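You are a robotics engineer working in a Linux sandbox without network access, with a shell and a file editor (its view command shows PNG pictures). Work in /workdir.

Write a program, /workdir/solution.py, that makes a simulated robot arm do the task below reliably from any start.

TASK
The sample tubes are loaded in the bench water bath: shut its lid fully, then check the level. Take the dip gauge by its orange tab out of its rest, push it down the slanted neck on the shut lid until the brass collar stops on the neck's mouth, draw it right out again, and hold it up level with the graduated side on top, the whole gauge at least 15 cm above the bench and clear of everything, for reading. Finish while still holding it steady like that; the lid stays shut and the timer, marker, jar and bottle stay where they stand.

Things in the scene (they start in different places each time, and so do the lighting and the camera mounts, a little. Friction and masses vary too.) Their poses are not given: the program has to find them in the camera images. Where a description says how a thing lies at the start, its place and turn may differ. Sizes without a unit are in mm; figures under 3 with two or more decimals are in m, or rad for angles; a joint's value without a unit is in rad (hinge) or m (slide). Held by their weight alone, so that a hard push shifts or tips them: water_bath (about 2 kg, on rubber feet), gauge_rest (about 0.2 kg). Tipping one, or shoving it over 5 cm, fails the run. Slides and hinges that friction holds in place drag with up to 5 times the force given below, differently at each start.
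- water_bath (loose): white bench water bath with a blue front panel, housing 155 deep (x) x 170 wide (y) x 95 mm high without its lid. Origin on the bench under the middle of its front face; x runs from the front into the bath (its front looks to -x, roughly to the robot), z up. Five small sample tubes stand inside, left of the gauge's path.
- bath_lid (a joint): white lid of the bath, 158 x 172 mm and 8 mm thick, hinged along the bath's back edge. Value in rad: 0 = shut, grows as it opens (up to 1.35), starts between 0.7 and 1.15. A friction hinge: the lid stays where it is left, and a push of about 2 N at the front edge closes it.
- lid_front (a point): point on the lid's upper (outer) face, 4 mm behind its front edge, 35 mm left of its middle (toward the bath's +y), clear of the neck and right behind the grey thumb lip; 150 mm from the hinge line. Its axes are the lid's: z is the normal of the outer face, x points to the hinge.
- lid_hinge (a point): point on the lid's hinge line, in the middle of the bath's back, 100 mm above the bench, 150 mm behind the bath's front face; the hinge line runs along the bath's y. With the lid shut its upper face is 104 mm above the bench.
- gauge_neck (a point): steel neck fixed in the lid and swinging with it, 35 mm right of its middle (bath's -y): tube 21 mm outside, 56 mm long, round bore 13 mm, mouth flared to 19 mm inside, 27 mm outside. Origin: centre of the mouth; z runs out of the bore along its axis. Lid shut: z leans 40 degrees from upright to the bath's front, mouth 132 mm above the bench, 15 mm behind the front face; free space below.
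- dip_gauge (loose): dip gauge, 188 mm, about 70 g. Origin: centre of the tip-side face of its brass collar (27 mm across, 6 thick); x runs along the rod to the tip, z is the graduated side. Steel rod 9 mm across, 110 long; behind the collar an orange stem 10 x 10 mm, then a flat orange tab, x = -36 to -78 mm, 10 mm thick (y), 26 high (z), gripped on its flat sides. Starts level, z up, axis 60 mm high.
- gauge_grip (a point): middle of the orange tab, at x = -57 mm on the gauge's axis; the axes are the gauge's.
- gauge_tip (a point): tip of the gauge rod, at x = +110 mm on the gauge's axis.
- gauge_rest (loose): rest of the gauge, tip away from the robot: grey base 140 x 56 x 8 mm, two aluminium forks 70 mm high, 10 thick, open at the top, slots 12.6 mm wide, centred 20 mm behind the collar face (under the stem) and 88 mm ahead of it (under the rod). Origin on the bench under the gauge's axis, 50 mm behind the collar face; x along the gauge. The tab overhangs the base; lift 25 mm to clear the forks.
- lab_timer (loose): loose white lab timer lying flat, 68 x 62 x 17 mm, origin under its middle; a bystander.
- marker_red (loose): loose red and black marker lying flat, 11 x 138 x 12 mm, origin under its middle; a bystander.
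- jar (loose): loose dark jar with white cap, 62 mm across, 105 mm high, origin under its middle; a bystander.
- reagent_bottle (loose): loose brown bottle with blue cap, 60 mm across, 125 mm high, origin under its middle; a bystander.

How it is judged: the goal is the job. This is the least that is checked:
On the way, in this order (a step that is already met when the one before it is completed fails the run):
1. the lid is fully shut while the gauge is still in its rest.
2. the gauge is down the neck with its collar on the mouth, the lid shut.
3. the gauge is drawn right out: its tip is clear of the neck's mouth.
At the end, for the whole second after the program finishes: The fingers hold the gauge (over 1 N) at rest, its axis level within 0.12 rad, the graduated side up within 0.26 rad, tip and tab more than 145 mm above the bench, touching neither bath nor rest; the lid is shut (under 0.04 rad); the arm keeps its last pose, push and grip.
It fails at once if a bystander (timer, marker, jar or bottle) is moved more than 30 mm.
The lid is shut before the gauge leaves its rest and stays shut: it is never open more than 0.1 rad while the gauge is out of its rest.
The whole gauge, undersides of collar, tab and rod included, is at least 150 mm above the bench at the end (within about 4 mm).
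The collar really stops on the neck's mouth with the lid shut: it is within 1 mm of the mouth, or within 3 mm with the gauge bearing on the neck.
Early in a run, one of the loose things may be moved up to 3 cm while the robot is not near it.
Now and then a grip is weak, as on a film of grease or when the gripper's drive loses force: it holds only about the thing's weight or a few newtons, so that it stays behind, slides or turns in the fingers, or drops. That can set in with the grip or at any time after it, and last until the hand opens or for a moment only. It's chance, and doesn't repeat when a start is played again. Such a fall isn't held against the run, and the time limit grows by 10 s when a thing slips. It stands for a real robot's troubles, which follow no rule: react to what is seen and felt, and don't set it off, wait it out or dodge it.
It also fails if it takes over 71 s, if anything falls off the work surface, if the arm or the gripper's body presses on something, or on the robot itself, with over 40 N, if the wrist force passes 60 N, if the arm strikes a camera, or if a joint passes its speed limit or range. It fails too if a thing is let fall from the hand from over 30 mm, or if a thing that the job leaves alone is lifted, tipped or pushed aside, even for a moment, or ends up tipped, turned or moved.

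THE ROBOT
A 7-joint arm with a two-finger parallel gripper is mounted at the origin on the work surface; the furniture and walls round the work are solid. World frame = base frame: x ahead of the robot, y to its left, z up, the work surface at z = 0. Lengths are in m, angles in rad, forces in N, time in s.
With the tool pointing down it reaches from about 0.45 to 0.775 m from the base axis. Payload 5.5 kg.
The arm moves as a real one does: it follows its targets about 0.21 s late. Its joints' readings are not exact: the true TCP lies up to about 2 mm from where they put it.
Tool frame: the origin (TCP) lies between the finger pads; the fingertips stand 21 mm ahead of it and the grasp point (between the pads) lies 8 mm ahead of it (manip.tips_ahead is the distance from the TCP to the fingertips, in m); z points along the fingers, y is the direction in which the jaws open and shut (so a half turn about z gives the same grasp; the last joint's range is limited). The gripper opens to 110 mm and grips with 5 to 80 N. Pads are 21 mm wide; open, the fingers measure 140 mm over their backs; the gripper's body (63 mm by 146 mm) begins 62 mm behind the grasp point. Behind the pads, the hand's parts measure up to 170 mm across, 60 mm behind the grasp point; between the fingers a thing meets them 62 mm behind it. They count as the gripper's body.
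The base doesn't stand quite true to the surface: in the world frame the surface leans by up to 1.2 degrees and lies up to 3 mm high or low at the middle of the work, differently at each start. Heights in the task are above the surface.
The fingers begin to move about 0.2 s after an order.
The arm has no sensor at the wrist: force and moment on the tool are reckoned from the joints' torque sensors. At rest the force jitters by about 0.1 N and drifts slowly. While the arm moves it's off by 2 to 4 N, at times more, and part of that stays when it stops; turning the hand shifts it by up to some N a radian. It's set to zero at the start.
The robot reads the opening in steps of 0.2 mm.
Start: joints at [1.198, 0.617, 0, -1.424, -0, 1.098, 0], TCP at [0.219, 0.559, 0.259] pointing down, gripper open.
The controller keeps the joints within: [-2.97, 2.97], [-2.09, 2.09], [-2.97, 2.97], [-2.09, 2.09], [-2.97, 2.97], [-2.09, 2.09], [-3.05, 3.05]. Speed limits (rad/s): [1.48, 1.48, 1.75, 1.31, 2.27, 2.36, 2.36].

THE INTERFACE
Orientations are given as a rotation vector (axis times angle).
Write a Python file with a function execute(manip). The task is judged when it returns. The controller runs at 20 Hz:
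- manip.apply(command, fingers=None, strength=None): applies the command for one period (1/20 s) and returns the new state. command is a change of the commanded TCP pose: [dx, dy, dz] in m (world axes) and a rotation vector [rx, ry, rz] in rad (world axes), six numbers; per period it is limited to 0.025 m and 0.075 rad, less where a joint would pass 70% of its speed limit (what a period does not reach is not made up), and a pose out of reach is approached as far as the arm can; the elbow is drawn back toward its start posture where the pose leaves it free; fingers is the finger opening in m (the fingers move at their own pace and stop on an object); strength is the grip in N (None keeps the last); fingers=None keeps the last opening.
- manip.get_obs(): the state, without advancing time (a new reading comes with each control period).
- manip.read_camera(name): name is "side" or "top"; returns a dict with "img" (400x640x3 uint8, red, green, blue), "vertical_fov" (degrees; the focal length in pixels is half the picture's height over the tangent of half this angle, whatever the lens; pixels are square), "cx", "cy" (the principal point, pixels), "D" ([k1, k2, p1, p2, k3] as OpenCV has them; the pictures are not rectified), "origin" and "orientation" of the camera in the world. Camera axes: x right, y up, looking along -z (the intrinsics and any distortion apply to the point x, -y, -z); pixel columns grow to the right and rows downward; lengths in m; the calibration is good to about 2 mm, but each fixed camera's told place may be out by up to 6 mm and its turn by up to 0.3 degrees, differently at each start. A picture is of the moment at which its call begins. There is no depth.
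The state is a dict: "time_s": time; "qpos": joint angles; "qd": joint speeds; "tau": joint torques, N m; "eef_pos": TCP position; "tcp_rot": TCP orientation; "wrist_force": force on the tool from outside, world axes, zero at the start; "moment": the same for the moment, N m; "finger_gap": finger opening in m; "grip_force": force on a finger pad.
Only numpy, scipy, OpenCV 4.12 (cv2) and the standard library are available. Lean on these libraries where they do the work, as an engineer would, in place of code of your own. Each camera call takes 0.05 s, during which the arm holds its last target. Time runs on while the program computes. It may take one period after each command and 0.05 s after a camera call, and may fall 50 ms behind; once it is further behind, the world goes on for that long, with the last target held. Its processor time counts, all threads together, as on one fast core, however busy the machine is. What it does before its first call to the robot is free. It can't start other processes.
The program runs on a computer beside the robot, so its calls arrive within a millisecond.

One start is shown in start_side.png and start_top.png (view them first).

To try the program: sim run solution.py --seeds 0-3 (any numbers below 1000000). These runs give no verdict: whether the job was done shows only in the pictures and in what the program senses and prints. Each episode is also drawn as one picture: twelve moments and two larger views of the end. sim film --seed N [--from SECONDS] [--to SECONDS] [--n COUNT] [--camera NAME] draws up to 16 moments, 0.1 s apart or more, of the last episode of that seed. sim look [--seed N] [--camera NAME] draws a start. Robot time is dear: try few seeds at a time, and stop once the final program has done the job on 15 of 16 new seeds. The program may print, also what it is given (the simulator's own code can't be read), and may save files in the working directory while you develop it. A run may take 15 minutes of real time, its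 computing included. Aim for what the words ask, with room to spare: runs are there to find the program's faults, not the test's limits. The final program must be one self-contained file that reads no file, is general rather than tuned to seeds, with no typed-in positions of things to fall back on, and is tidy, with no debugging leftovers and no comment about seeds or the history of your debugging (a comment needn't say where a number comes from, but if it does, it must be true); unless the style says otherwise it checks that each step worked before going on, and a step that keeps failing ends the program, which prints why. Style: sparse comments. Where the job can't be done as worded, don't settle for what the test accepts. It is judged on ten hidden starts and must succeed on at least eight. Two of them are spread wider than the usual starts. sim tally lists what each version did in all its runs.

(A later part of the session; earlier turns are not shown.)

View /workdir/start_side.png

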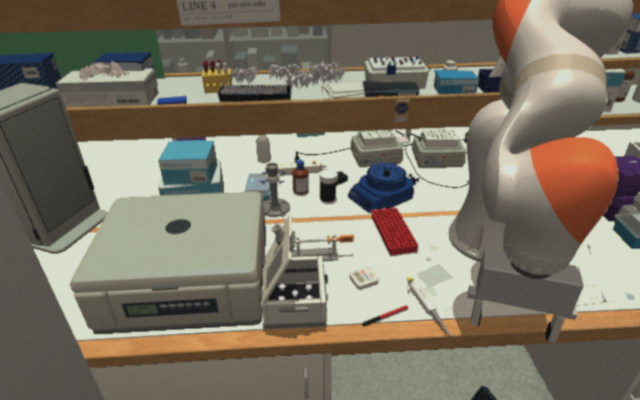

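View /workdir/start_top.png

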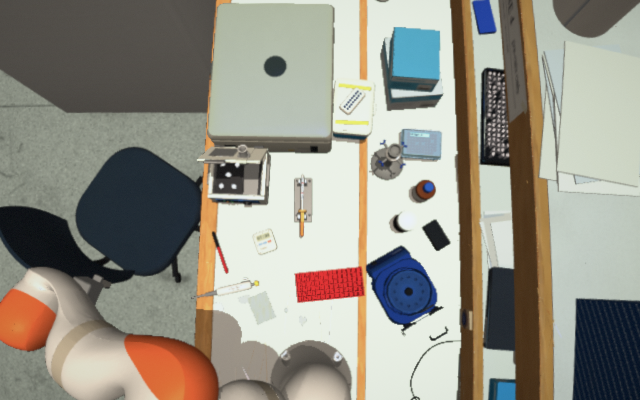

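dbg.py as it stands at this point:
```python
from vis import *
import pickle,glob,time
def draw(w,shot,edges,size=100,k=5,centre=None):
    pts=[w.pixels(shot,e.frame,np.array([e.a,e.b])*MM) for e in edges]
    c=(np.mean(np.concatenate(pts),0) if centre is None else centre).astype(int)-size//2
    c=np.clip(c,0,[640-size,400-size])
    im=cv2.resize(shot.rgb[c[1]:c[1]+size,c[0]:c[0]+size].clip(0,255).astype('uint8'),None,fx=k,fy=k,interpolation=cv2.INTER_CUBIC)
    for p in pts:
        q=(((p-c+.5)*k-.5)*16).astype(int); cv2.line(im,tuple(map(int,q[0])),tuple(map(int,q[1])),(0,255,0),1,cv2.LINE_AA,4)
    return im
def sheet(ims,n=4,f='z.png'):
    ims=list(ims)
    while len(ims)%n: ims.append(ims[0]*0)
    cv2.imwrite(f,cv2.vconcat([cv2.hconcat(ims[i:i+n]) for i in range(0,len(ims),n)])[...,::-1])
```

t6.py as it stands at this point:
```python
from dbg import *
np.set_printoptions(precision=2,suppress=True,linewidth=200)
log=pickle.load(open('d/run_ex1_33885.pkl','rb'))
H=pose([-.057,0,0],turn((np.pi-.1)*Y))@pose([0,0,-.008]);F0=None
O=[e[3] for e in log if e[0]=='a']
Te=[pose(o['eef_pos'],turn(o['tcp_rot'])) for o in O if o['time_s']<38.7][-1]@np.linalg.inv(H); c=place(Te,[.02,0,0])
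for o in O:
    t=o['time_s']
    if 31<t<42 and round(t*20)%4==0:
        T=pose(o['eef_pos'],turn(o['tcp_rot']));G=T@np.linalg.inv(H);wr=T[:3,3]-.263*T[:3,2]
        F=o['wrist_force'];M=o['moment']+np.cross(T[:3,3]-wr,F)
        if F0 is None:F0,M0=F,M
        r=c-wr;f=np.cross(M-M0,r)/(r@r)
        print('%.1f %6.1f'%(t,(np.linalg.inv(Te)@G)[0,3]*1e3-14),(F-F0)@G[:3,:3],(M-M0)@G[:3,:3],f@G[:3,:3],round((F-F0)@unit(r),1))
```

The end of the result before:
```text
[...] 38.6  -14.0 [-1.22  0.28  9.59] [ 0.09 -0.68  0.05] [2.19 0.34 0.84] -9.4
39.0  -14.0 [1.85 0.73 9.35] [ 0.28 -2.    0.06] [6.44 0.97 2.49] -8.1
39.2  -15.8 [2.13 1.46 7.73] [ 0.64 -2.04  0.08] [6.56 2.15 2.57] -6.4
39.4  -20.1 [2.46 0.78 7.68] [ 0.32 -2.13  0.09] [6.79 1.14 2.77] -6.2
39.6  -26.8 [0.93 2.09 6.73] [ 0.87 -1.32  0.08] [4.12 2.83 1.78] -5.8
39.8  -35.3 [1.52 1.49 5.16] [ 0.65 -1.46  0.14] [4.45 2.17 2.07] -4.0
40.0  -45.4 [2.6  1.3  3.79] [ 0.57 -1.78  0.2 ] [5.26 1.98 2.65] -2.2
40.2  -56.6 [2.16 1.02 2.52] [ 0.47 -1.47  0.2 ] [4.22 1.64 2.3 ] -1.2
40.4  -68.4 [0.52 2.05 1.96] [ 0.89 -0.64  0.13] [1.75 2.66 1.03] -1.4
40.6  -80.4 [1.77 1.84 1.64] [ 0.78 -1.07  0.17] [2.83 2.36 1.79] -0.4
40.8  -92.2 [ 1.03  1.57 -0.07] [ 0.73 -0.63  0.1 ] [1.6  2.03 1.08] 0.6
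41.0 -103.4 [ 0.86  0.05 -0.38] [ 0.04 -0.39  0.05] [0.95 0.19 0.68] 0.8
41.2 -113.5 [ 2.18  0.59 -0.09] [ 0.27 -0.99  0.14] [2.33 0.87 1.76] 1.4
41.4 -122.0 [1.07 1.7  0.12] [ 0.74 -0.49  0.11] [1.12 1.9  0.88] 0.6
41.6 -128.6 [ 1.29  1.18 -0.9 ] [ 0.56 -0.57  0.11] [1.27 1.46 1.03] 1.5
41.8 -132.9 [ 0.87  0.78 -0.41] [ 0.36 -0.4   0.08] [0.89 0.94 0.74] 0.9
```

```bash
cd /workdir; cat > t6.py <<'E'
from dbg import *
np.set_printoptions(precision=3,suppress=True,linewidth=200)
log=pickle.load(open('d/run_ex1_33885.pkl','rb'))
O=[e[3] for e in log if e[0]=='a']
for a,b in((0,10),(16,24),(26,33)):
    F=np.array([o['wrist_force']@turn(o['tcp_rot']) for o in O if a<o['time_s']<b]);M=np.array([o['moment']@turn(o['tcp_rot']) for o in O if a<o['time_s']<b])
    dF=F[4:]-F[:-4];dM=M[4:]-M[:-4];A=np.linalg.lstsq(dF,dM,rcond=None)[0];print(A,(dM-dF@A).std(0),dF.std(0))
F0=None
for o in O:
    t=o['time_s']
    if 31<t<42 and round(t*20)%6==0:
        R=turn(o['tcp_rot']);F=o['wrist_force']@R;M=o['moment']@R-np.cross([0,0,.16],F)
        if F0 is None:F0,M0=F,M
        print('%.1f'%t,F-F0,M-M0)
E
python3 t6.py
```

```text
[[ 0.008  0.165  0.045]
 [-0.157 -0.011  0.013]
 [-0.023 -0.017  0.001]] [0.038 0.079 0.01 ] [0.792 0.807 1.042]
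[[ 0.005  0.164  0.043]
 [-0.161 -0.     0.012]
 [-0.044 -0.01   0.   ]] [0.037 0.026 0.011] [0.922 1.155 1.012]
[[ 0.001  0.178  0.044]
 [-0.158 -0.006  0.016]
 [-0.045 -0.015  0.001]] [0.027 0.069 0.014] [0.86  0.747 0.865]
31.2 [0. 0. 0.] [0. 0. 0.]
31.5 [-0.086  0.075 -0.045] [-0.006 -0.007 -0.01 ]
31.8 [ 0.228  0.029 -0.267] [ 0.005 -0.002  0.012]
32.1 [-0.212  0.134 -0.414] [ 0.024 -0.009 -0.012]
32.4 [ 0.061  1.303 -0.114] [-0.008 -0.004  0.011]
32.7 [ 0.905  0.192 -0.165] [0.014 0.009 0.048]
33.0 [2.02  0.484 0.23 ] [-0.016  0.002  0.094]
33.3 [ 0.238  0.947 -0.746] [ 0.022 -0.007  0.023]
33.6 [-0.48   1.015  0.892] [-0.046 -0.017  0.   ]
33.9 [ 1.594 -0.153 -1.05 ] [-0.011 -0.138  0.061]
34.2 [ 0.305  0.105 -0.234] [-0.046 -0.224  0.01 ]
34.5 [ 0.918  0.212 -2.372] [ 0.037 -0.227  0.025]
34.8 [ 0.96   0.396 -2.615] [ 0.045 -0.255  0.025]
35.1 [-0.77   0.907 -1.576] [-0.056 -0.315 -0.065]
35.4 [ 0.038 -0.702 -1.557] [-0.037 -0.363 -0.063]
35.7 [ 1.289  0.827 -2.374] [-0.04  -0.389  0.007]
36.0 [ 2.304  0.536 -4.445] [ 0.029 -0.401  0.04 ]
36.3 [ 0.025  1.801 -3.406] [-0.059 -0.498 -0.063]
36.6 [ 1.434  1.481 -3.644] [-0.047 -0.531  0.012]
36.9 [ 0.076  1.188 -5.895] [ 0.032 -0.553 -0.042]
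37.2 [ 1.236 -0.646 -6.392] [ 0.021 -0.588 -0.001]
37.5 [ 0.821 -0.223 -6.997] [ 0.014 -0.637 -0.   ]
37.8 [ 1.341  0.677 -7.304] [-0.014 -0.677  0.031]
38.1 [ 0.47  -0.205 -7.508] [-0.025 -0.737 -0.011]
38.4 [  0.239   0.11  -10.166] [ 0.035 -0.74  -0.015]
38.7 [ 0.323  0.515 -9.782] [ 0.035 -0.756 -0.032]
39.0 [-2.629  0.606 -9.053] [ 0.028 -0.806 -0.024]
39.3 [-2.957  0.456 -7.475] [-0.    -0.778 -0.03 ]
39.6 [-1.455  1.965 -6.542] [ 0.01  -0.626  0.013]
39.9 [-1.857  1.402 -3.83 ] [-0.049 -0.527 -0.062]
40.2 [-2.26   0.902 -2.229] [-0.049 -0.44  -0.142]
40.5 [-0.245  1.22  -1.545] [-0.035 -0.263 -0.022]
40.8 [-0.877  1.449  0.23 ] [-0.071 -0.181 -0.012]
41.1 [-0.948  0.649  0.245] [-0.007 -0.049 -0.045]
41.4 [-0.942  1.583  0.049] [-0.027 -0.011 -0.023]
41.7 [-0.096  1.758  1.125] [-0.071 -0.029  0.016]
```

```bash
cd /workdir; cat > solution.py <<'E'
"""Shut the water bath, dip the gauge down its neck and hold the gauge up for reading."""
from collections import namedtuple

import cv2
import numpy as np
from scipy.ndimage import gaussian_filter1d, map_coordinates
from scipy.optimize import least_squares
from scipy.spatial.transform import Rotation

cv2.setNumThreads(1)

MM = 1e-3
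DT = 0.05
X, Y, Z = np.eye(3)
GRIP_FORCE = 50
GRASP_AHEAD = 0.008
TAB = 0.057                 # collar face to the middle of the tab
ROD = 0.110
NECK_SLOPE = np.radians(50)
STANDOFF = 0.022            # tip to mouth, before and after the dip
WINDOW = (-115, -24, -3.5, 65)      # dark panel on the lid, mm from the hinge


class Failure(Exception):
    pass


class Retry(Exception):
    pass


# ---------------------------------------------------------------- geometry

def turn(v):
    return cv2.Rodrigues(np.asarray(v, float))[0]


def pose(p=(0, 0, 0), R=np.eye(3)):
    T = np.eye(4)
    T[:3, :3], T[:3, 3] = R, p
    return T


def spin(v):
    return pose(R=turn(v))


def place(T, pts):
    return np.asarray(pts) @ T[:3, :3].T + T[:3, 3]


def unit(v):
    return v / np.linalg.norm(v)


def between(A, B):
    """World-axes shift and rotation vector that take pose A to pose B."""
    return B[:3, 3] - A[:3, 3], Rotation.from_matrix(B[:3, :3] @ A[:3, :3].T).as_rotvec()


def heading(T):
    return np.arctan2(-T[0, 1], T[1, 1])


def hand_pose(p, yaw, lean):
    """Tool pointing down, its fingers leaning forward along the heading yaw."""
    return pose(p, turn(yaw * Z) @ turn((np.pi - lean) * Y))


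def radial_pose(azimuth, radius, z, lean):
    return hand_pose([radius * np.cos(azimuth), radius * np.sin(azimuth), z], azimuth, lean)


def in_hand(v):
    """Gauge pose in the tool frame, from the tab's place and the gauge's pitch."""
    return pose(v[:3], turn((v[3] - np.pi) * Y)) @ pose(TAB * X)


def good_grip(lean):
    return np.array([0, 0, GRASP_AHEAD, lean])


def slack(tcp):
    """Least room (rad) left in the elbow and wrist joints at a tool pose, elbow up."""
    upper, fore = 0.42, 0.40
    wrist = place(tcp, -0.263 * Z) - 0.36 * Z
    d = np.linalg.norm(wrist)
    elbow = np.arccos(np.clip((d * d - upper ** 2 - fore ** 2) / (2 * upper * fore), -1, 1))
    droop = np.arcsin(upper * np.sin(elbow) / d) - np.arcsin(wrist[2] / d)
    forearm = np.cos(droop) * unit(wrist * [1, 1, 0]) - np.sin(droop) * Z
    return min(2.09 - elbow, elbow - 0.35, 2.09 - np.arccos(forearm @ tcp[:3, 2]))


# ---------------------------------------------------------------- pictures and models

class Shot:
    """One picture, its told calibration and the tool pose at that moment."""

    def __init__(self, name, data, tcp):
        self.name, self.tcp = name, tcp
        rgb = data["img"].astype(np.float32)
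        f = rgb.shape[0] / 2 / np.tan(np.radians(data["vertical_fov"]) / 2)
        self.K = np.array([[f, 0, data["cx"]], [0, f, data["cy"]], [0, 0, 1]])
        self.D = np.asarray(data["D"], float)
        self.origin = np.asarray(data["origin"], float)
        self.R = turn(data["orientation"]) @ np.diag([1, -1, -1])
        self.rgb = rgb / np.percentile(rgb[100:300:2, 200:440:2].mean(2), 85)
        r, g, b = cv2.split(self.rgb)
        self.layers = {"r": r, "g": g, "b": b, "grey": (r + g + b) / 3, "orange": r - b, "blue": b - r}

    def project(self, pts, error):
        local = (pts.reshape(-1, 3) - self.origin - error[:3]) @ turn(error[3:]) @ self.R
        uv = cv2.projectPoints(local, np.zeros(3), np.zeros(3), self.K, self.D)[0]
        return uv.reshape(pts.shape[:-1] + (2,))

    def sample(self, layer, uv):
        return map_coordinates(self.layers[layer], [uv[..., 1], uv[..., 0]], order=1, mode="nearest")


# A straight edge from a to b (mm). The layer is higher on the side 'up'; "colour" has no such side.
Edge = namedtuple("Edge", "frame a b up layer", defaults=["grey"])


def window_edges(frame="lid", dx=0, z=4.3):
    x0, x1, y0, y1 = np.add(WINDOW, [dx, dx, 0, 0])
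    return [Edge(frame, (x0, y0 + 4, z), (x0, y1 - 4, z), -X), Edge(frame, (x1, y0 + 4, z), (x1, y1 - 4, z), X),
            Edge(frame, (x0 + 4, y0, z), (x1 - 4, y0, z), -Y), Edge(frame, (x0 + 4, y1, z), (x1 - 4, y1, z), Y)]


RIM = [Edge("bath", (0, -80, 95), (0, 80, 95), X), Edge("bath", (13, -68, 95), (13, 68, 95), -X),
       Edge("bath", (17, 72, 95), (37, 72, 95), Y), Edge("bath", (17, -72, 95), (37, -72, 95), -Y)]
PANEL = [Edge("bath", (-1, -55, 95), (-1, 55, 95), -X, "blue")]
FLANK = [Edge("bath", (6, 85, 20), (149, 85, 20), Z), Edge("bath", (0, 85, 22), (0, 85, 88), -X),
         Edge("bath", (155, 85, 22), (155, 85, 88), X)]
INSIDE = [Edge("bath", (20, 72, 95), (115, 72, 95), Y), Edge("bath", (13, -60, 95), (13, 65, 95), -X)]
OPEN_BATH = {"top": window_edges() + RIM, "side": window_edges() + FLANK + INSIDE}
SHUT_BATH = {"top": window_edges(), "side": window_edges() + FLANK}
RESTING = [Edge("rest", (-74, 5, 5), (-40, 5, 5), -Y, "orange"), Edge("rest", (-74, -5, 5), (-40, -5, 5), Y, "orange"),
           Edge("rest", (-78, -2, 0), (-78, 2, 0), X, "orange"), Edge("rest", (0, -9, 0), (0, 9, 0), -X, "orange"),
           Edge("rest", (-30, 28, -56), (98, 28, -56), Y), Edge("rest", (-30, -28, -56), (98, -28, -56), -Y)]


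def hand_edges(world, shot):
    """Outline of the gripper's body, and the shut pads, in the top picture."""
    body = np.array([(x, y, z) for x in (-25, 25) for y in (-72.6, 72.6) for z in (-56, -125.5)])
    uv = world.pixels(shot, "hand", body * MM)
    hull = cv2.convexHull(uv.astype(np.float32), returnPoints=False).ravel()
    edges = [Edge("hand", .9 * a + .1 * b, .1 * a + .9 * b, unit(body.mean(0) - a), "colour")
             for a, b, length in zip(body[hull], body[np.roll(hull, 1)],
                                     np.linalg.norm(uv[hull] - uv[np.roll(hull, 1)], axis=1)) if length > 8]
    for s in (-1, 1):
        edges += [Edge("hand", (-10.5, 3 * s, -4), (-10.5, 3 * s, 18), s * Y),
                  Edge("hand", (-10.5, 5 * s, 21), (-10.5, 11 * s, 21), -Z, "colour")]
    return edges


def held_edges(world, shot):
    """Outline of the rod, stem and collar of the gauge in the hand."""
    view = place(np.linalg.inv(world.frame("held", shot.tcp)), shot.origin)
    across = unit(np.cross(X, view))
    edges = [Edge("held", 110 * X - 2 * across, 110 * X + 2 * across, -X, "colour")]
    for s in (-1, 1):
        side, corner = s * across, 5 * np.sign(s * across)
        edges += [Edge("held", 14 * X + 4.5 * side, 104 * X + 4.5 * side, side, "colour"),
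                  Edge("held", -32 * X + corner, -14 * X + corner, side, "colour")]
        bulge = abs(view[0]) / np.linalg.norm(view[1:]) * 10.5
        edges += [Edge("held", bulge * X + 7 * side, bulge * X + 10 * side, -X, "orange")]
    return edges


class World:
    """Joint Gaussian estimate of the camera errors, the bench plane and the things' poses."""

    PRIOR = {"side": [.0035] * 3 + [.003] * 3, "top": [.0035] * 3 + [.003] * 3, "bench": [.002, .01, .01],
             "bath": [.02, .02, .2], "lid": [.2], "rest": [.02, .02, .2], "held": [.003, .0003, .003, .03]}

    def __init__(self):
        ends = np.cumsum([len(s) for s in self.PRIOR.values()])
        self.at = {k: slice(e - len(s), e) for (k, s), e in zip(self.PRIOR.items(), ends)}
        self.x = np.zeros(ends[-1])
        self.cov = np.diag(np.concatenate(list(self.PRIOR.values())) ** 2)

    def __getitem__(self, key):
        return self.x[self.at[key]].copy()

    def reset(self, key, value, sigma=None):
        s = self.at[key]
        self.x[s] = value
        self.cov[s, :] = self.cov[:, s] = 0
        self.cov[s, s] = np.diag(np.square(sigma or self.PRIOR[key]))

    def frame(self, name, tcp=None, x=None):
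        x = self.x if x is None else x
        if name == "hand":
            return tcp
        if name == "neck":      # where the seated gauge lies
            return self.frame("lid", x=x) @ pose([-.135, -.035, .032], turn(NECK_SLOPE * Y))
        v = x[self.at[name]]
        if name == "held":
            return tcp @ in_hand(v)
        if name == "bench":
            middle = np.array([0.55, 0.1, 0])
            return pose(middle + v[0] * Z, turn([v[1], v[2], 0])) @ pose(-middle)
        if name == "lid":
            return self.frame("bath", x=x) @ pose([0.15, 0, 0.1], turn(v[0] * Y))
        return self.frame("bench", x=x) @ pose([v[0], v[1], 0.06 if name == "rest" else 0], turn(v[2] * Z))

    def pixels(self, shot, frame, pts, x=None):
        x = self.x if x is None else x
        return shot.project(place(self.frame(frame, shot.tcp, x), pts), x[self.at[shot.name]])

    def solve(self, prior, residual):
        """Robust fit of the state to whitened residuals; returns the covariance after it."""
        root = np.linalg.cholesky(self.cov)

        def cost(u):
            r = residual(prior + root @ (u - 10))
            return np.r_[u - 10, r / (1 + (r / 2) ** 2) ** .25]

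        # The offset of 10 keeps the solver's relative steps well away from zero.
        fit = least_squares(cost, 10 + np.linalg.solve(root, self.x - prior), method="lm",
                            x_scale=1.0, ftol=1e-3, max_nfev=5 * len(prior))
        self.x = prior + root @ (fit.x - 10)
        return root @ np.linalg.inv(fit.jac.T @ fit.jac) @ root.T

    def observe(self, residual):
        self.cov = self.solve(self.x.copy(), residual)

    def measure(self, shot, edge, reach):
        """Search across an edge, piece by piece; rows are model point, pixel found, normal."""
        a, b = np.array(edge.a) * MM, np.array(edge.b) * MM
        ua, ub, up = self.pixels(shot, edge.frame, [a, b, a + MM * edge.up])
        pieces = int(np.clip(round(np.linalg.norm(ub - ua) / 9), 1, 4))
        normal = unit(ub - ua)[::-1] * [-1, 1]
        normal *= np.copysign(1, normal @ (up - ua))
        pts = a + (b - a) * ((np.arange(pieces * 7) + .5) / (pieces * 7)).reshape(pieces, 7, 1)
        uv = self.pixels(shot, edge.frame, pts)
        steps = np.arange(-reach - 2, reach + 2.01, .25)
        profile = [shot.sample(k, uv[:, :, None] + steps[:, None] * normal).mean(1)
                   for k in ("rgb" if edge.layer == "colour" else [edge.layer])]
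        slope = gaussian_filter1d(profile, 2, axis=2, order=1, mode="nearest") * 4
        slope = np.sqrt((slope ** 2).mean(0)) if edge.layer == "colour" else slope[0]
        rows = []
        for p, u, s in zip(pts[:, 3], uv[:, 3], slope):
            mid = s[1:-1]
            peak = (mid > s[:-2]) & (mid >= s[2:]) & (mid > .025) & (abs(steps[1:-1]) <= reach)
            if peak.any():
                i = 1 + np.argmax(peak * np.sqrt(abs(mid)) * np.exp(-.5 * (steps[1:-1] / reach) ** 2))
                shift = steps[i] + .125 * (s[i - 1] - s[i + 1]) / (s[i - 1] - 2 * s[i] + s[i + 1])
                rows.append((*p, *(u + shift * normal), *normal))
        return rows, pieces

    def fit(self, views, reaches, sigma=.35):
        """Fit the state to (shot, edges) pairs; returns the least share of edges matched in a shot."""
        prior = self.x.copy()
        for reach in reaches:
            groups, tried = {}, {}
            for shot, edges in views:
                for edge in edges:
                    rows, pieces = self.measure(shot, edge, reach)
                    tried[shot] = tried.get(shot, 0) + pieces
                    if rows:
                        groups.setdefault((shot, edge.frame), []).extend(rows)
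            groups = {k: np.array(g) for k, g in groups.items()}

            def misses(x):
                return [((self.pixels(s, f, g[:, :3], x) - g[:, 3:5]) * g[:, 5:]).sum(1)
                        for (s, f), g in groups.items()]

            cov = self.solve(prior, lambda x: np.concatenate([[0]] + misses(x)) / sigma)
        self.cov = cov
        share = dict.fromkeys(tried, 0)
        for (shot, _), r in zip(groups, misses(self.x)):
            share[shot] += (abs(r) < .7).sum() / tried[shot]
        return min(share.values())

    def flatten(self, shot, frame, origin, u, v, shape):
        """Remap table that shows the plane origin + i*u + j*v of a frame face on."""
        i, j = np.meshgrid(np.arange(-8, shape[0] + 16, 8), np.arange(-8, shape[1] + 16, 8), indexing="ij")
        uv = self.pixels(shot, frame, origin + (i[..., None] + 3.5) * u + (j[..., None] + 3.5) * v)
        return cv2.resize(uv.astype(np.float32), None, fx=8, fy=8)[8:8 + shape[0], 8:8 + shape[1]]

    def scan(self, shot, edges, yaws, height=0):
        """Score and (x, y, yaw) of the best place on the bench for a thing's edges."""
        step, pad, corner, (nx, ny) = .003, 60, np.array([.3, -.24, 0]), (140, 206)
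        slopes = {}
        for layer, z in {(e.layer, e.a[2]) for e in edges}:
            origin = corner - pad * step * (X + Y) + (z * MM + height) * Z
            table = self.flatten(shot, "bench", origin, step * X, step * Y, (nx + 2 * pad, ny + 2 * pad))
            flat = cv2.remap(shot.layers[layer], table, None, cv2.INTER_LINEAR)
            slopes[layer, z] = np.gradient(cv2.GaussianBlur(flat, (0, 0), .8))
        best = (-np.inf,)
        for yaw in yaws:
            R, total = turn(yaw * Z), 0
            for e in edges:
                (gx, gy), up = slopes[e.layer, e.a[2]], (R @ e.up).tolist()
                slope = np.minimum(gx * up[0] + gy * up[1], .15)
                cells = pad + np.rint(np.linspace(e.a, e.b, 6) @ R.T * MM / step).astype(int)
                total = total + np.tanh(sum(slope[i:i + nx, j:j + ny] for i, j, _ in cells) / 6 / .08)
            i, j = np.unravel_index(total.argmax(), total.shape)
            best = max(best, (total[i, j] / len(edges), corner[0] + i * step, corner[1] + j * step, yaw))
        return best[0], np.array(best[1:])

    def contrast(self, shot, edges, shifts=np.zeros((1, 3))):
        """How well the edges show in the picture, for each world shift of the model."""
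        score = 0
        for e in edges:
            line = np.linspace(e.a, e.b, 6) * MM
            pts = place(self.frame(e.frame), [line + .004 * e.up, line - .004 * e.up])
            high, low = shot.sample(e.layer, shot.project(pts[:, :, None] + shifts, self[shot.name]))
            score = score + np.tanh((high - low) / .15).mean(0)
        return score / len(edges)

    def search_held(self, shot, background):
        """Score and pose of the gauge, looked for anywhere in the plane between the pads."""
        step, half = .0015, 140
        origin = GRASP_AHEAD * Z - half * step * (X + Z)
        table = self.flatten(shot, "hand", origin, step * X, step * Z, (2 * half, 2 * half))
        now, before = (cv2.GaussianBlur(cv2.remap(s.rgb, table, None, cv2.INTER_LINEAR), (0, 0), 1)
                       for s in (shot, background))
        new = np.linalg.norm(now - before, axis=2)
        r, g, b = cv2.split(now)
        hue = (g - b) / np.maximum(r - b, .01)
        orange = (np.clip(((r - b) / (r + .05) - .25) / .25, 0, 1) * np.clip(1.6 - abs(hue - .36) / .11, 0, 1)
                  * np.clip(new / .1, 0, 1))
        offsets = np.stack(np.meshgrid(*[np.arange(-.021, .0211, .003)] * 2, indexing="ij"), -1).reshape(-1, 1, 2)
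        known, best = self["held"], (-np.inf,)
        for pitch in known[3] + np.arange(-1.05, 1.9, .025):
            along, across = np.array([[-np.cos(pitch), np.sin(pitch)], [np.sin(pitch), np.cos(pitch)]])

            def at(image, xs, ys=0):
                pts = (np.array(xs)[:, None] * MM + TAB) * along + np.reshape(ys, (-1, 1)) * MM * across
                cell = half + np.rint((offsets + pts) / step).astype(int)
                return image[cell[..., 0], cell[..., 1]]

            xs = np.arange(18, 108, 11)
            rod, left, right = (at(now, xs, y) for y in (0, -11, 11))
            ridge = np.minimum(np.linalg.norm(rod - left, axis=2), np.linalg.norm(rod - right, axis=2))
            score = (np.tanh(np.minimum(ridge, at(new, xs)) / .12).mean(1)
                     + at(orange, [-40, -34, -27, -20, -13, -7]).mean(1) - .7 * at(orange, [9, 15, 24]).mean(1)
                     - .5 * at(orange, [-22, -22], [-14, 14]).mean(1))
            moved = np.linalg.norm(offsets[:, 0] + [0, GRASP_AHEAD] - known[[0, 2]], axis=1)
            score -= np.minimum(moved / .1 + abs(pitch - known[3]), .15) + moved / .2
            k = score.argmax()
            best = max(best, (score[k], offsets[k, 0, 0], 0, offsets[k, 0, 1] + GRASP_AHEAD, pitch))
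        return best[0], np.array(best[1:])


# ---------------------------------------------------------------- motion

class Arm:
    def __init__(self, manip):
        self.manip = manip
        self.obs = manip.get_obs()
        self.cmd = self.tcp

    @property
    def tcp(self):
        return pose(self.obs["eef_pos"], turn(self.obs["tcp_rot"]))

    @property
    def wrench(self):
        """Force, and moment about the TCP; the told moment is about a point 0.16 m up the tool."""
        force = np.asarray(self.obs["wrist_force"])
        return np.r_[force, self.obs["moment"] - np.cross(0.16 * self.tcp[:3, 2], force)]

    def step(self, target, **grip):
        self.obs = self.manip.apply(np.concatenate(between(self.cmd, target)), **grip)
        self.cmd = target

    def wait(self, seconds, **grip):
        for _ in range(max(1, round(seconds / DT))):
            self.step(self.cmd, **grip)

    def halt(self):
        """Take back the part of the command that the lagging arm has not carried out yet."""
        self.step(self.tcp)

    def settle(self):
        for i in range(24):
            self.wait(DT)
            if i >= 3 and np.abs(self.obs["qd"]).max() < .006:
                break

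    def glide(self, target, speed=.4, rate=1.0, stop=None):
        """Straight eased move at the given peak speeds; False if stop() cut it short."""
        start = self.cmd
        shift, twist = between(start, target)
        n = int(np.ceil(max(np.linalg.norm(shift) / speed, np.linalg.norm(twist) / rate, .15) * 1.5 / DT))
        for u in np.arange(1, n + 1) / n:
            u = u * u * (3 - 2 * u)
            self.step(pose(start[:3, 3] + u * shift, turn(u * twist) @ start[:3, :3]))
            if stop and stop():
                self.halt()
                return False
        return True

    def move(self, target, speed=.4, rate=1.0, stop=None):
        """Glide, come to rest, and make up what the controller's limits left undone."""
        for _ in range(3):
            if not self.glide(target, speed, rate, stop):
                return False
            self.settle()
            shift, twist = map(np.linalg.norm, between(self.tcp, target))
            if shift < .0008 and twist < .004:
                return True
            self.cmd, speed, rate = self.tcp, speed / 2, rate / 2
        if shift > .004 or twist > .04:
            raise Failure("the arm cannot reach a pose that the job needs")
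        return True

    def bump(self, limit):
        """A stop condition: the force has changed by more than limit."""
        zero = self.wrench[:3]
        return lambda: np.linalg.norm(self.wrench[:3] - zero) > limit

    def look(self, name):
        self.obs = self.manip.get_obs()
        return Shot(name, self.manip.read_camera(name), self.tcp)


# ---------------------------------------------------------------- the job

class Job:
    def __init__(self, manip):
        self.arm, self.world = Arm(manip), World()
        self.background = None
        self.loose = False      # the grip has slipped and is to be renewed
        self.dipped = False

    def run(self):
        self.calibrate()
        self.repeat("shutting the lid", 3, self.shut_lid)
        self.repeat("dipping and showing the gauge", 5, self.check_level)

    def repeat(self, what, tries, step):
        for _ in range(tries):
            try:
                return step()
            except Retry as why:
                print(f"{self.arm.obs['time_s']:.1f} s, {what}: {why}")
        raise Failure(f"{what} failed {tries} times")

    def calibrate(self):
        """Tie the top camera to the arm by showing it the hand on both sides of the work."""
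        self.arm.wait(DT, fingers=0, strength=GRIP_FORCE)
        shares = []
        for azimuth in (0.1, 0.8):
            self.arm.move(radial_pose(azimuth, .67, .34, 1.1), speed=.55, rate=1.2)
            top = self.arm.look("top")
            shares.append(self.world.fit([(top, hand_edges(self.world, top))], (5, 3, 1.5), sigma=.5))
        if max(shares) < .4:
            raise Failure("the hand is not recognised in the top picture")

    def stand_back(self):
        arm = self.arm
        if heading(arm.cmd) < .7 or np.hypot(*arm.cmd[:2, 3]) < .55:
            arm.move(radial_pose(.8, .57, .33, 0), speed=.5)
        return arm.look("side"), arm.look("top")

    # ---- lid

    def find_open_bath(self):
        world = self.world
        side, top = self.stand_back()
        yaws = np.arange(-.72, .73, .04)
        score, where = world.scan(top, RIM + PANEL, yaws)
        shut_score, shut_where = world.scan(top, window_edges("bath", 150, 104) + PANEL, yaws)
        options = []
        for where in (where, shut_where):
            world.reset("bath", where)
            for angle in np.arange(0, 1.36, .03):
                world.reset("lid", angle)
                options.append((world.contrast(top, window_edges() + PANEL)[0], angle, *where))
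        _, angle, *where = max(options)
        world.reset("bath", where)
        world.reset("lid", angle)
        model = OPEN_BATH if angle > .5 else SHUT_BATH
        if max(score, shut_score) < .5 or world.fit([(s, model[s.name]) for s in (side, top)], (5, 3, 1.5)) < .3:
            raise Retry("the bath is not recognised")

    def bath_has_moved(self):
        grid = np.arange(-.032, .033, .004)
        shifts = np.array([(x, y, 0) for x in grid for y in grid])
        score = self.world.contrast(self.arm.look("side"), OPEN_BATH["side"], shifts)
        return score.max() > score[np.linalg.norm(shifts, axis=1) < .007].max() + .1

    def shut_lid(self):
        arm, world = self.arm, self.world
        self.find_open_bath()
        bath, opening, tips = world.frame("bath"), world["lid"][0], arm.manip.tips_ahead

        def fingers_at(angle, lift=0):
            # Sliding toward the hinge makes friction press the bath down instead of tipping it.
            radius = np.interp(angle, [0, max(opening, .1)], [.126, .141])
            corner = place(bath @ pose([.15, 0, .1], turn(angle * Y)), [-radius, .035, .004])
            return hand_pose(corner + .0105 * bath[:3, 0] + (tips + lift) * Z, heading(bath), 0)

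        first = fingers_at(opening + .16)
        hover = pose(max(.31 - first[2, 3], .02) * Z) @ first
        arm.move(hover)
        if opening > .5 and self.bath_has_moved():
            raise Retry("the bath was moved")
        pushed = arm.glide(first, .15, stop=arm.bump(12))
        blocked, last = arm.bump(28), .07
        n = int(20 + 35 * opening)
        for u in np.arange(1, n + 1) / n:
            pushed = pushed and not blocked()
            if pushed:
                arm.step(fingers_at(last + (opening + .16 - last) * (1 + np.cos(np.pi * u)) / 2))
        touch = self.press_down(.02) if pushed else None
        if touch is None:
            arm.halt()
        arm.glide(pose(max(.25 - arm.cmd[2, 3], .06) * Z) @ arm.cmd, .3)
        if touch is None:
            raise Retry("the lid did not come down on its seat as expected")
        self.survey(place(touch, tips * Z))

    def press_down(self, depth):
        """Creep down until the force rises sharply; returns the tool pose at that touch."""
        arm, forces = self.arm, []
        for _ in range(int(depth / (.0035 * DT))):
            arm.step(pose(-.0035 * DT * Z) @ arm.cmd)
            forces.append(arm.wrench[2])
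            if len(forces) > 3 and forces[-1] > np.median(forces[-14:]) + 6:
                touch = arm.tcp
                arm.halt()
                return touch
        return None

    def survey(self, touch):
        """See that the lid is shut, and locate it closely, the fingers' touch giving its height."""
        world = self.world
        side, top = self.stand_back()
        views = [(s, SHUT_BATH[s.name]) for s in (side, top)]
        score, where = world.scan(top, window_edges("bath", 150, 104) + PANEL, world["bath"][2] + np.arange(-5, 6) * .04)
        saved = world.x.copy(), world.cov.copy()
        world.reset("bath", where)
        world.reset("lid", 0, [.05])
        shut = score > .5 and world.fit(views, (3, 1.5)) > .4 and world["lid"][0] < .05
        world.x, world.cov = saved
        if not shut:
            raise Retry("the lid is not seen shut")
        world.reset("bath", where)
        world.reset("lid", 0, [.001])
        world.observe(lambda x: (place(np.linalg.inv(world.frame("lid", x=x)), touch)[2:] - .004) / .0007)
        world.fit(views, (3, 1.5))
        self.background = side

    # ---- gauge

    def check_level(self):
        if not self.holding():
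            self.fetch()
        if self.loose or not self.dipped:
            self.dip()
        self.show()

    def holding(self):
        return .006 < self.arm.obs["finger_gap"] < .014

    def carry(self, target, speed=.35, rate=.9):
        if not self.arm.move(target, speed, rate, stop=lambda: not self.holding()):
            raise Retry("the gauge left the fingers")

    def tool_for(self, gauge, grip=None):
        return gauge @ np.linalg.inv(in_hand(self.world["held"] if grip is None else grip))

    def dip_slack(self, seat, grip=None):
        return min(slack(self.tool_for(seat @ pose(-out * X), grip)) for out in (0, ROD + STANDOFF))

    def seat(self, grip=None):
        """Pose of the seated gauge, rolled about its axis only if the wrist needs that."""
        options = [self.world.frame("neck") @ spin(roll * X) for roll in (0, .25, -.25, .5, -.5)]
        return max(options, key=lambda seat: min(self.dip_slack(seat, grip), .03))

    def grasp(self, lean):
        """Close on the tab; True if the grip is as ordered."""
        arm = self.arm
        arm.wait(.5, fingers=0, strength=GRIP_FORCE)
        self.world.reset("held", good_grip(lean), [.002, .0003, .002, .015])
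        self.loose = False
        return self.holding() and arm.obs["grip_force"] > .6 * GRIP_FORCE

    def slipped(self):
        """Measure the gauge in the hand; True if it is not where it was."""
        world = self.world
        if not self.holding():
            raise Retry("the gauge left the fingers")
        side, known = self.arm.look("side"), world["held"]
        score, found = world.search_held(side, self.background)
        if score < .35:
            raise Retry("the gauge is not seen in the hand")

        def distance(grip):
            return np.linalg.norm(place(in_hand(grip), [-.02 * X, ROD * X]) - place(in_hand(known), [-.02 * X, ROD * X]), axis=1).max()

        if distance(found) > .007:
            world.reset("held", found)
        else:
            world.reset("held", known, [.002, .0003, .001, .015])
        world.fit([(side, held_edges(world, side))], (2, 1.2), sigma=.45)
        return distance(world["held"]) > .009

    def fetch(self):
        arm, world = self.arm, self.world
        arm.wait(DT, fingers=.045)
        if arm.cmd[2, 3] < .25:
            arm.glide(pose((.25 - arm.cmd[2, 3]) * Z) @ arm.cmd)
        self.background, top = self.stand_back()
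        score, where = world.scan(top, RESTING, np.arange(-1.1, 1.11, .04), .06)
        world.reset("rest", where)
        if score < .62 or world.fit([(top, RESTING)], (2.5, 1.5)) < .5:
            raise Retry("the gauge is not seen in its rest")
        gauge = world.frame("rest")

        def room(lean):
            tool = self.tool_for(gauge, good_grip(lean))
            return min(slack(tool), slack(pose(.03 * Z) @ tool),
                       self.dip_slack(world.frame("neck"), good_grip(lean)) + .05, .2) - .01 * abs(lean - .1)

        lean = max(np.arange(-.3, .21, .02), key=room)
        tool = self.tool_for(gauge, good_grip(lean))
        arm.glide(pose(.17 * Z) @ tool, .5)
        arm.glide(pose(.035 * Z) @ tool, .3)
        if not arm.move(tool, .08, stop=arm.bump(10)):
            raise Retry("the fingers met something above the tab")
        if self.grasp(lean):
            self.carry(pose(.035 * Z) @ tool, .12)
            if not self.slipped():
                arm.glide(pose(.2 * Z) @ tool, .35)
                return
            arm.wait(DT, strength=8)
            arm.move(tool, .06, stop=arm.bump(10))
        arm.wait(.45, fingers=.045)
        raise Retry("the grip on the tab is poor")

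    def dip(self):
        arm, world = self.arm, self.world
        if not self.loose:
            seat = self.seat()
            self.carry(self.tool_for(seat @ pose(-(ROD + STANDOFF) * X)))
            self.loose = self.slipped()
        if self.loose:
            seat = self.thread()
        else:
            seat = self.seat()
            seat = self.push_in(seat, -ROD - .009)
        for _ in range(3):
            if self.loose or not self.holding():
                seat = self.regrip(seat)
            self.dipped = True
            if self.draw_out(seat):
                return
            self.loose = True
        raise Failure("the gauge keeps slipping in the neck")

    def push_in(self, seat, depth):
        """Slide the rod down the bore, giving way sideways, until the collar bears on the mouth."""
        arm = self.arm
        arm.glide(self.tool_for(seat @ pose(depth * X)), .04)
        arm.wait(.1)
        zero, axial = arm.wrench, []
        while depth < .008 and self.holding():
            force, moment = (arm.wrench - zero).reshape(2, 3) @ seat[:3, :3]
            lever = TAB + min(.02 - depth, ROD)
            sideways = np.array([0, moment[2], -moment[1]]) / lever
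            load = np.linalg.norm(sideways)
            axial.append(-force[0])
            if axial[-1] > np.median(axial[-16:]) + 5 or axial[-1] > 14 or load > 15:
                arm.halt()
                arm.wait(.3)
                if place(np.linalg.inv(seat) @ arm.tcp, in_hand(self.world["held"])[:3, 3])[0] > -.007:
                    return seat
                self.draw_out(seat)
                raise Retry("the rod stuck before the collar reached the mouth")
            if load > 1.2 and depth > -ROD:
                seat = seat @ pose(unit(sideways) * min(.002 * (load - 1), .004) * DT)
            speed = np.interp(depth, [-ROD + .01, -ROD + .025, -.022, -.006], [.009, .04, .04, .0035])
            depth += max(speed / (1 + (load / 4) ** 2), .002) * DT
            arm.step(self.tool_for(seat @ pose(depth * X)))
        self.loose = True
        return seat

    def draw_out(self, seat):
        """Draw the gauge out along the bore; False if it stays behind."""
        arm = self.arm
        partway = self.tool_for(seat @ pose(-.06 * X))
        if not arm.move(partway, .08, stop=lambda: not self.holding()) or self.slipped():
            return False
        return arm.glide(pose(-(ROD + STANDOFF - .06) * seat[:3, 0]) @ partway, .12, stop=lambda: not self.holding())

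    def thread(self):
        raise Failure("todo")

    def regrip(self, seat):
        raise Failure("todo")

    def show(self):
        """Hold the gauge up level, graduated side on top, and see that it stays so."""
        arm, world = self.arm, self.world
        neck = world.frame("neck")
        yaw = heading(neck)
        for _ in range(2):
            def level(ahead):
                where = neck[:3, 3] * [1, 1, 0] + ahead * turn(yaw * Z)[:, 0] + .28 * Z
                return self.tool_for(pose(where, turn(yaw * Z)))

            self.carry(level(max(np.arange(-.04, .3, .02), key=lambda ahead: min(slack(level(ahead)), .15))))
            moved = self.slipped()
            if not moved and abs(world.frame("held", arm.tcp)[2, 0]) < .06:
                return
        self.loose = True
        raise Retry("the gauge does not stay level in the fingers")


def execute(manip):
    try:
        Job(manip).run()
    except Failure as why:
        print("Stopped:", why)
E
cat > trace.py <<'E'

TAG='dev'
np.set_printoptions(precision=4,suppress=True,linewidth=200)
_J=[]
def _t(): return '%.1f'%_J[0].arm.obs['time_s'] if _J else ''
def _wrap(cls,name,show):
    f=getattr(cls,name)
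    def g(s,*a,**k):
        if cls is Job and not _J:_J.append(s)
        r=f(s,*a,**k); print(' ',_t(),name,show(s,a,r)); return r
    setattr(cls,name,g)
_wrap(Job,'run',lambda s,a,r:'DONE')
_wrap(World,'fit',lambda s,a,r:(a[0][0][1][-1].frame,round(float(r),2),s[a[0][0][1][-1].frame] if a[0][0][1][-1].frame!='hand' else '',s['lid']) if a[0][0][1][-1].frame in('bath','rest') or r<.5 else round(float(r),2))
_wrap(World,'search_held',lambda s,a,r:(round(float(r[0]),2),r[1]))
_wrap(Job,'slipped',lambda s,a,r:(bool(r),s.world['held'],round(s.arm.obs['grip_force'])))
_wrap(Job,'press_down',lambda s,a,r:None if r is None else 'height err %.1f'%(1e3*(place(np.linalg.inv(s.world.frame('bath')),place(r,.021*Z))[2]-.104)))
_wrap(Job,'push_in',lambda s,a,r:('yield',(np.linalg.inv(a[0])@r)[1:3,3]*1e3,'depth %.1f'%((np.linalg.inv(r)@s.world.frame('held',s.arm.tcp))[0,3]*1e3),s.arm.obs['qpos'].round(2)))
E
cat > go.sh <<'E'
cat solution.py trace.py $EXTRA rec.py > r.py; sim run r.py --seeds $1 | sed 's/array//g'
E
sh go.sh 0-3
```

```text
seed 0: ran (39.03 s, 0.43 s of it while the program computed)
  peaks (forces smoothed over 0.04 s; joint_speed as a share of its limit): {'wrist_N': 21.77, 'joint_speed': 0.62}
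  printed:
      3.2 fit 0.61
      5.8 fit 0.78
      5.8 fit ('bath', 0.84, ([ 0.4921,  0.1383, -0.0658]), ([0.8308]))
      13.9 press_down height err 5.5
      17.0 fit ('bath', 0.84, ([ 0.4923,  0.137 , -0.0535]), ([-0.0318]))
      17.0 fit ('bath', 0.84, ([ 0.4912,  0.1374, -0.0624]), ([-0.0002]))
      17.2 fit ('rest', 1.0, ([ 0.4803, -0.1031, -0.0089]), ([-0.0002]))
      23.7 search_held (1.86, ([ 0.003,  0.   ,  0.011, -0.115]))
      23.7 fit 0.91
      23.7 slipped (False, ([-0.0001, -0.    ,  0.0106, -0.1161]), 50)
      27.2 search_held (1.5, ([-0.003 ,  0.    ,  0.011 , -0.1411]))
      27.2 fit 0.73
      27.2 slipped (False, ([-0.0016,  0.    ,  0.0107, -0.1314]), 50)
      36.0 push_in ('yield', ([-0.202 , -0.0154]), 'depth 0.8', ([ 0.08,  1.09,  0.1 , -1.08,  0.12,  1.96,  0.22]))
      37.5 search_held (1.18, ([-0.006 ,  0.    ,  0.029 , -0.5814]))
      37.5 fit ('held', 0.46, ([-0.0063, -0.    ,  0.0274, -0.5643]), ([-0.0002]))
      37.5 slipped (True, ([-0.0063, -0.    ,  0.0274, -0.5643]), 50)
    Stopped: todo
    log /workdir/d/run_dev_33885.pkl t 37.7333
seed 1: stopped at 22.70 s: the force at the wrist passed 60 N (22.7 s, 0.58 s of it while the program computed)
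  peaks (forces smoothed over 0.04 s; joint_speed as a share of its limit): {'wrist_N': 60.36, 'joint_speed': 0.69}
  printed:
      3.2 fit 0.67
      5.8 fit 0.78
      5.9 fit ('bath', 0.87, ([ 0.5241,  0.002 , -0.0735]), ([0.9282]))
      17.3 press_down height err 0.2
      20.6 fit ('bath', 0.81, ([ 0.5242,  0.0006, -0.061 ]), ([-0.0363]))
      20.6 fit ('bath', 0.75, ([ 0.5238,  0.0016, -0.0683]), ([-0.0003]))
      20.8 fit ('rest', 1.0, ([0.5648, 0.1384, 0.4208]), ([-0.0003]))
seed 2: ran (40.35 s, 0.3 s of it while the program computed)
  peaks (forces smoothed over 0.04 s; joint_speed as a share of its limit): {'wrist_N': 20.46, 'joint_speed': 0.62}
  printed:
      3.2 fit 0.83
      5.8 fit 0.67
      5.8 fit ('bath', 0.85, ([0.5336, 0.2338, 0.0519]), ([0.7786]))
      13.8 press_down height err 5.1
      16.9 fit ('bath', 0.95, ([0.5335, 0.2331, 0.0614]), ([-0.0167]))
      16.9 fit ('bath', 1.0, ([0.5326, 0.2328, 0.0576]), ([-0.0001]))
      17.1 fit ('rest', 1.0, ([ 0.6075, -0.0424, -0.2039]), ([-0.0001]))
      23.4 search_held (1.46, ([0.003, 0.   , 0.011, 0.3  ]))
      23.4 fit 0.64
      23.4 slipped (True, ([0.0022, 0.    , 0.0136, 0.2663]), 6)
    26.1 s, dipping and showing the gauge: the grip on the tab is poor
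      29.6 fit ('rest', 1.0, ([ 0.6081, -0.0424, -0.2079]), ([-0.0001]))
      36.0 search_held (1.45, ([-0.   ,  0.   ,  0.017,  0.1  ]))
      36.0 fit 0.55
      36.0 slipped (False, ([ 0.0009, -0.    ,  0.0159,  0.0832]), 50)
      38.9 search_held (1.59, ([-0.003 ,  0.    ,  0.011 ,  0.2582]))
      38.9 fit 0.85
      38.9 slipped (True, ([0.0003, 0.    , 0.0145, 0.2294]), 50)
    Stopped: todo
    log /workdir/d/run_dev_31919.pkl t 39.05
seed 3: ran (43.13 s, 0.53 s of it while the program computed)
  peaks (forces smoothed over 0.04 s; joint_speed as a share of its limit): {'wrist_N': 18.05, 'joint_speed': 0.7}
  printed:
      3.1 fit 0.61
      5.7 fit 0.72
      5.8 fit ('bath', 0.87, ([ 0.4869, -0.0652,  0.0166]), ([0.947]))
      18.5 press_down height err -3.3
      21.8 fit ('bath', 0.81, ([ 0.4869, -0.0656,  0.0181]), ([-0.0335]))
      21.8 fit ('bath', 0.81, ([ 0.4873, -0.0646,  0.0138]), ([-0.0004]))
      22.0 fit ('rest', 1.0, ([ 0.4898,  0.1844, -0.0685]), ([-0.0004]))
      28.2 search_held (1.68, ([-0.   ,  0.   ,  0.008, -0.06 ]))
      28.2 fit 1.0
      28.2 slipped (False, ([ 0.0017,  0.    ,  0.0082, -0.053 ]), 50)
      31.6 search_held (1.72, ([-0.003,  0.   ,  0.011, -0.078]))
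      31.6 fit 0.64
      31.6 slipped (False, ([ 0.0032,  0.    ,  0.0083, -0.0591]), 50)
      40.1 push_in ('yield', ([-0.3184, -0.7872]), 'depth -1.2', ([-0.1 ,  1.04, -0.07, -1.16, -0.09,  1.85, -0.16]))
      41.6 search_held (1.41, ([-0.003 ,  0.    ,  0.017 , -0.2341]))
      41.6 fit 0.64
      41.6 slipped (True, ([-0.0034, -0.    ,  0.0145, -0.2083]), 50)
    Stopped: todo
    log /workdir/d/run_dev_31044.pkl t 41.825
seed 0 drawn, picture: /workdir/pics/film_20_0.png
seed 1 drawn, picture: /workdir/pics/film_20_1.png
seed 2 drawn, picture: /workdir/pics/film_20_2.png
seed 3 drawn, picture: /workdir/pics/film_20_3.png
4 run
```

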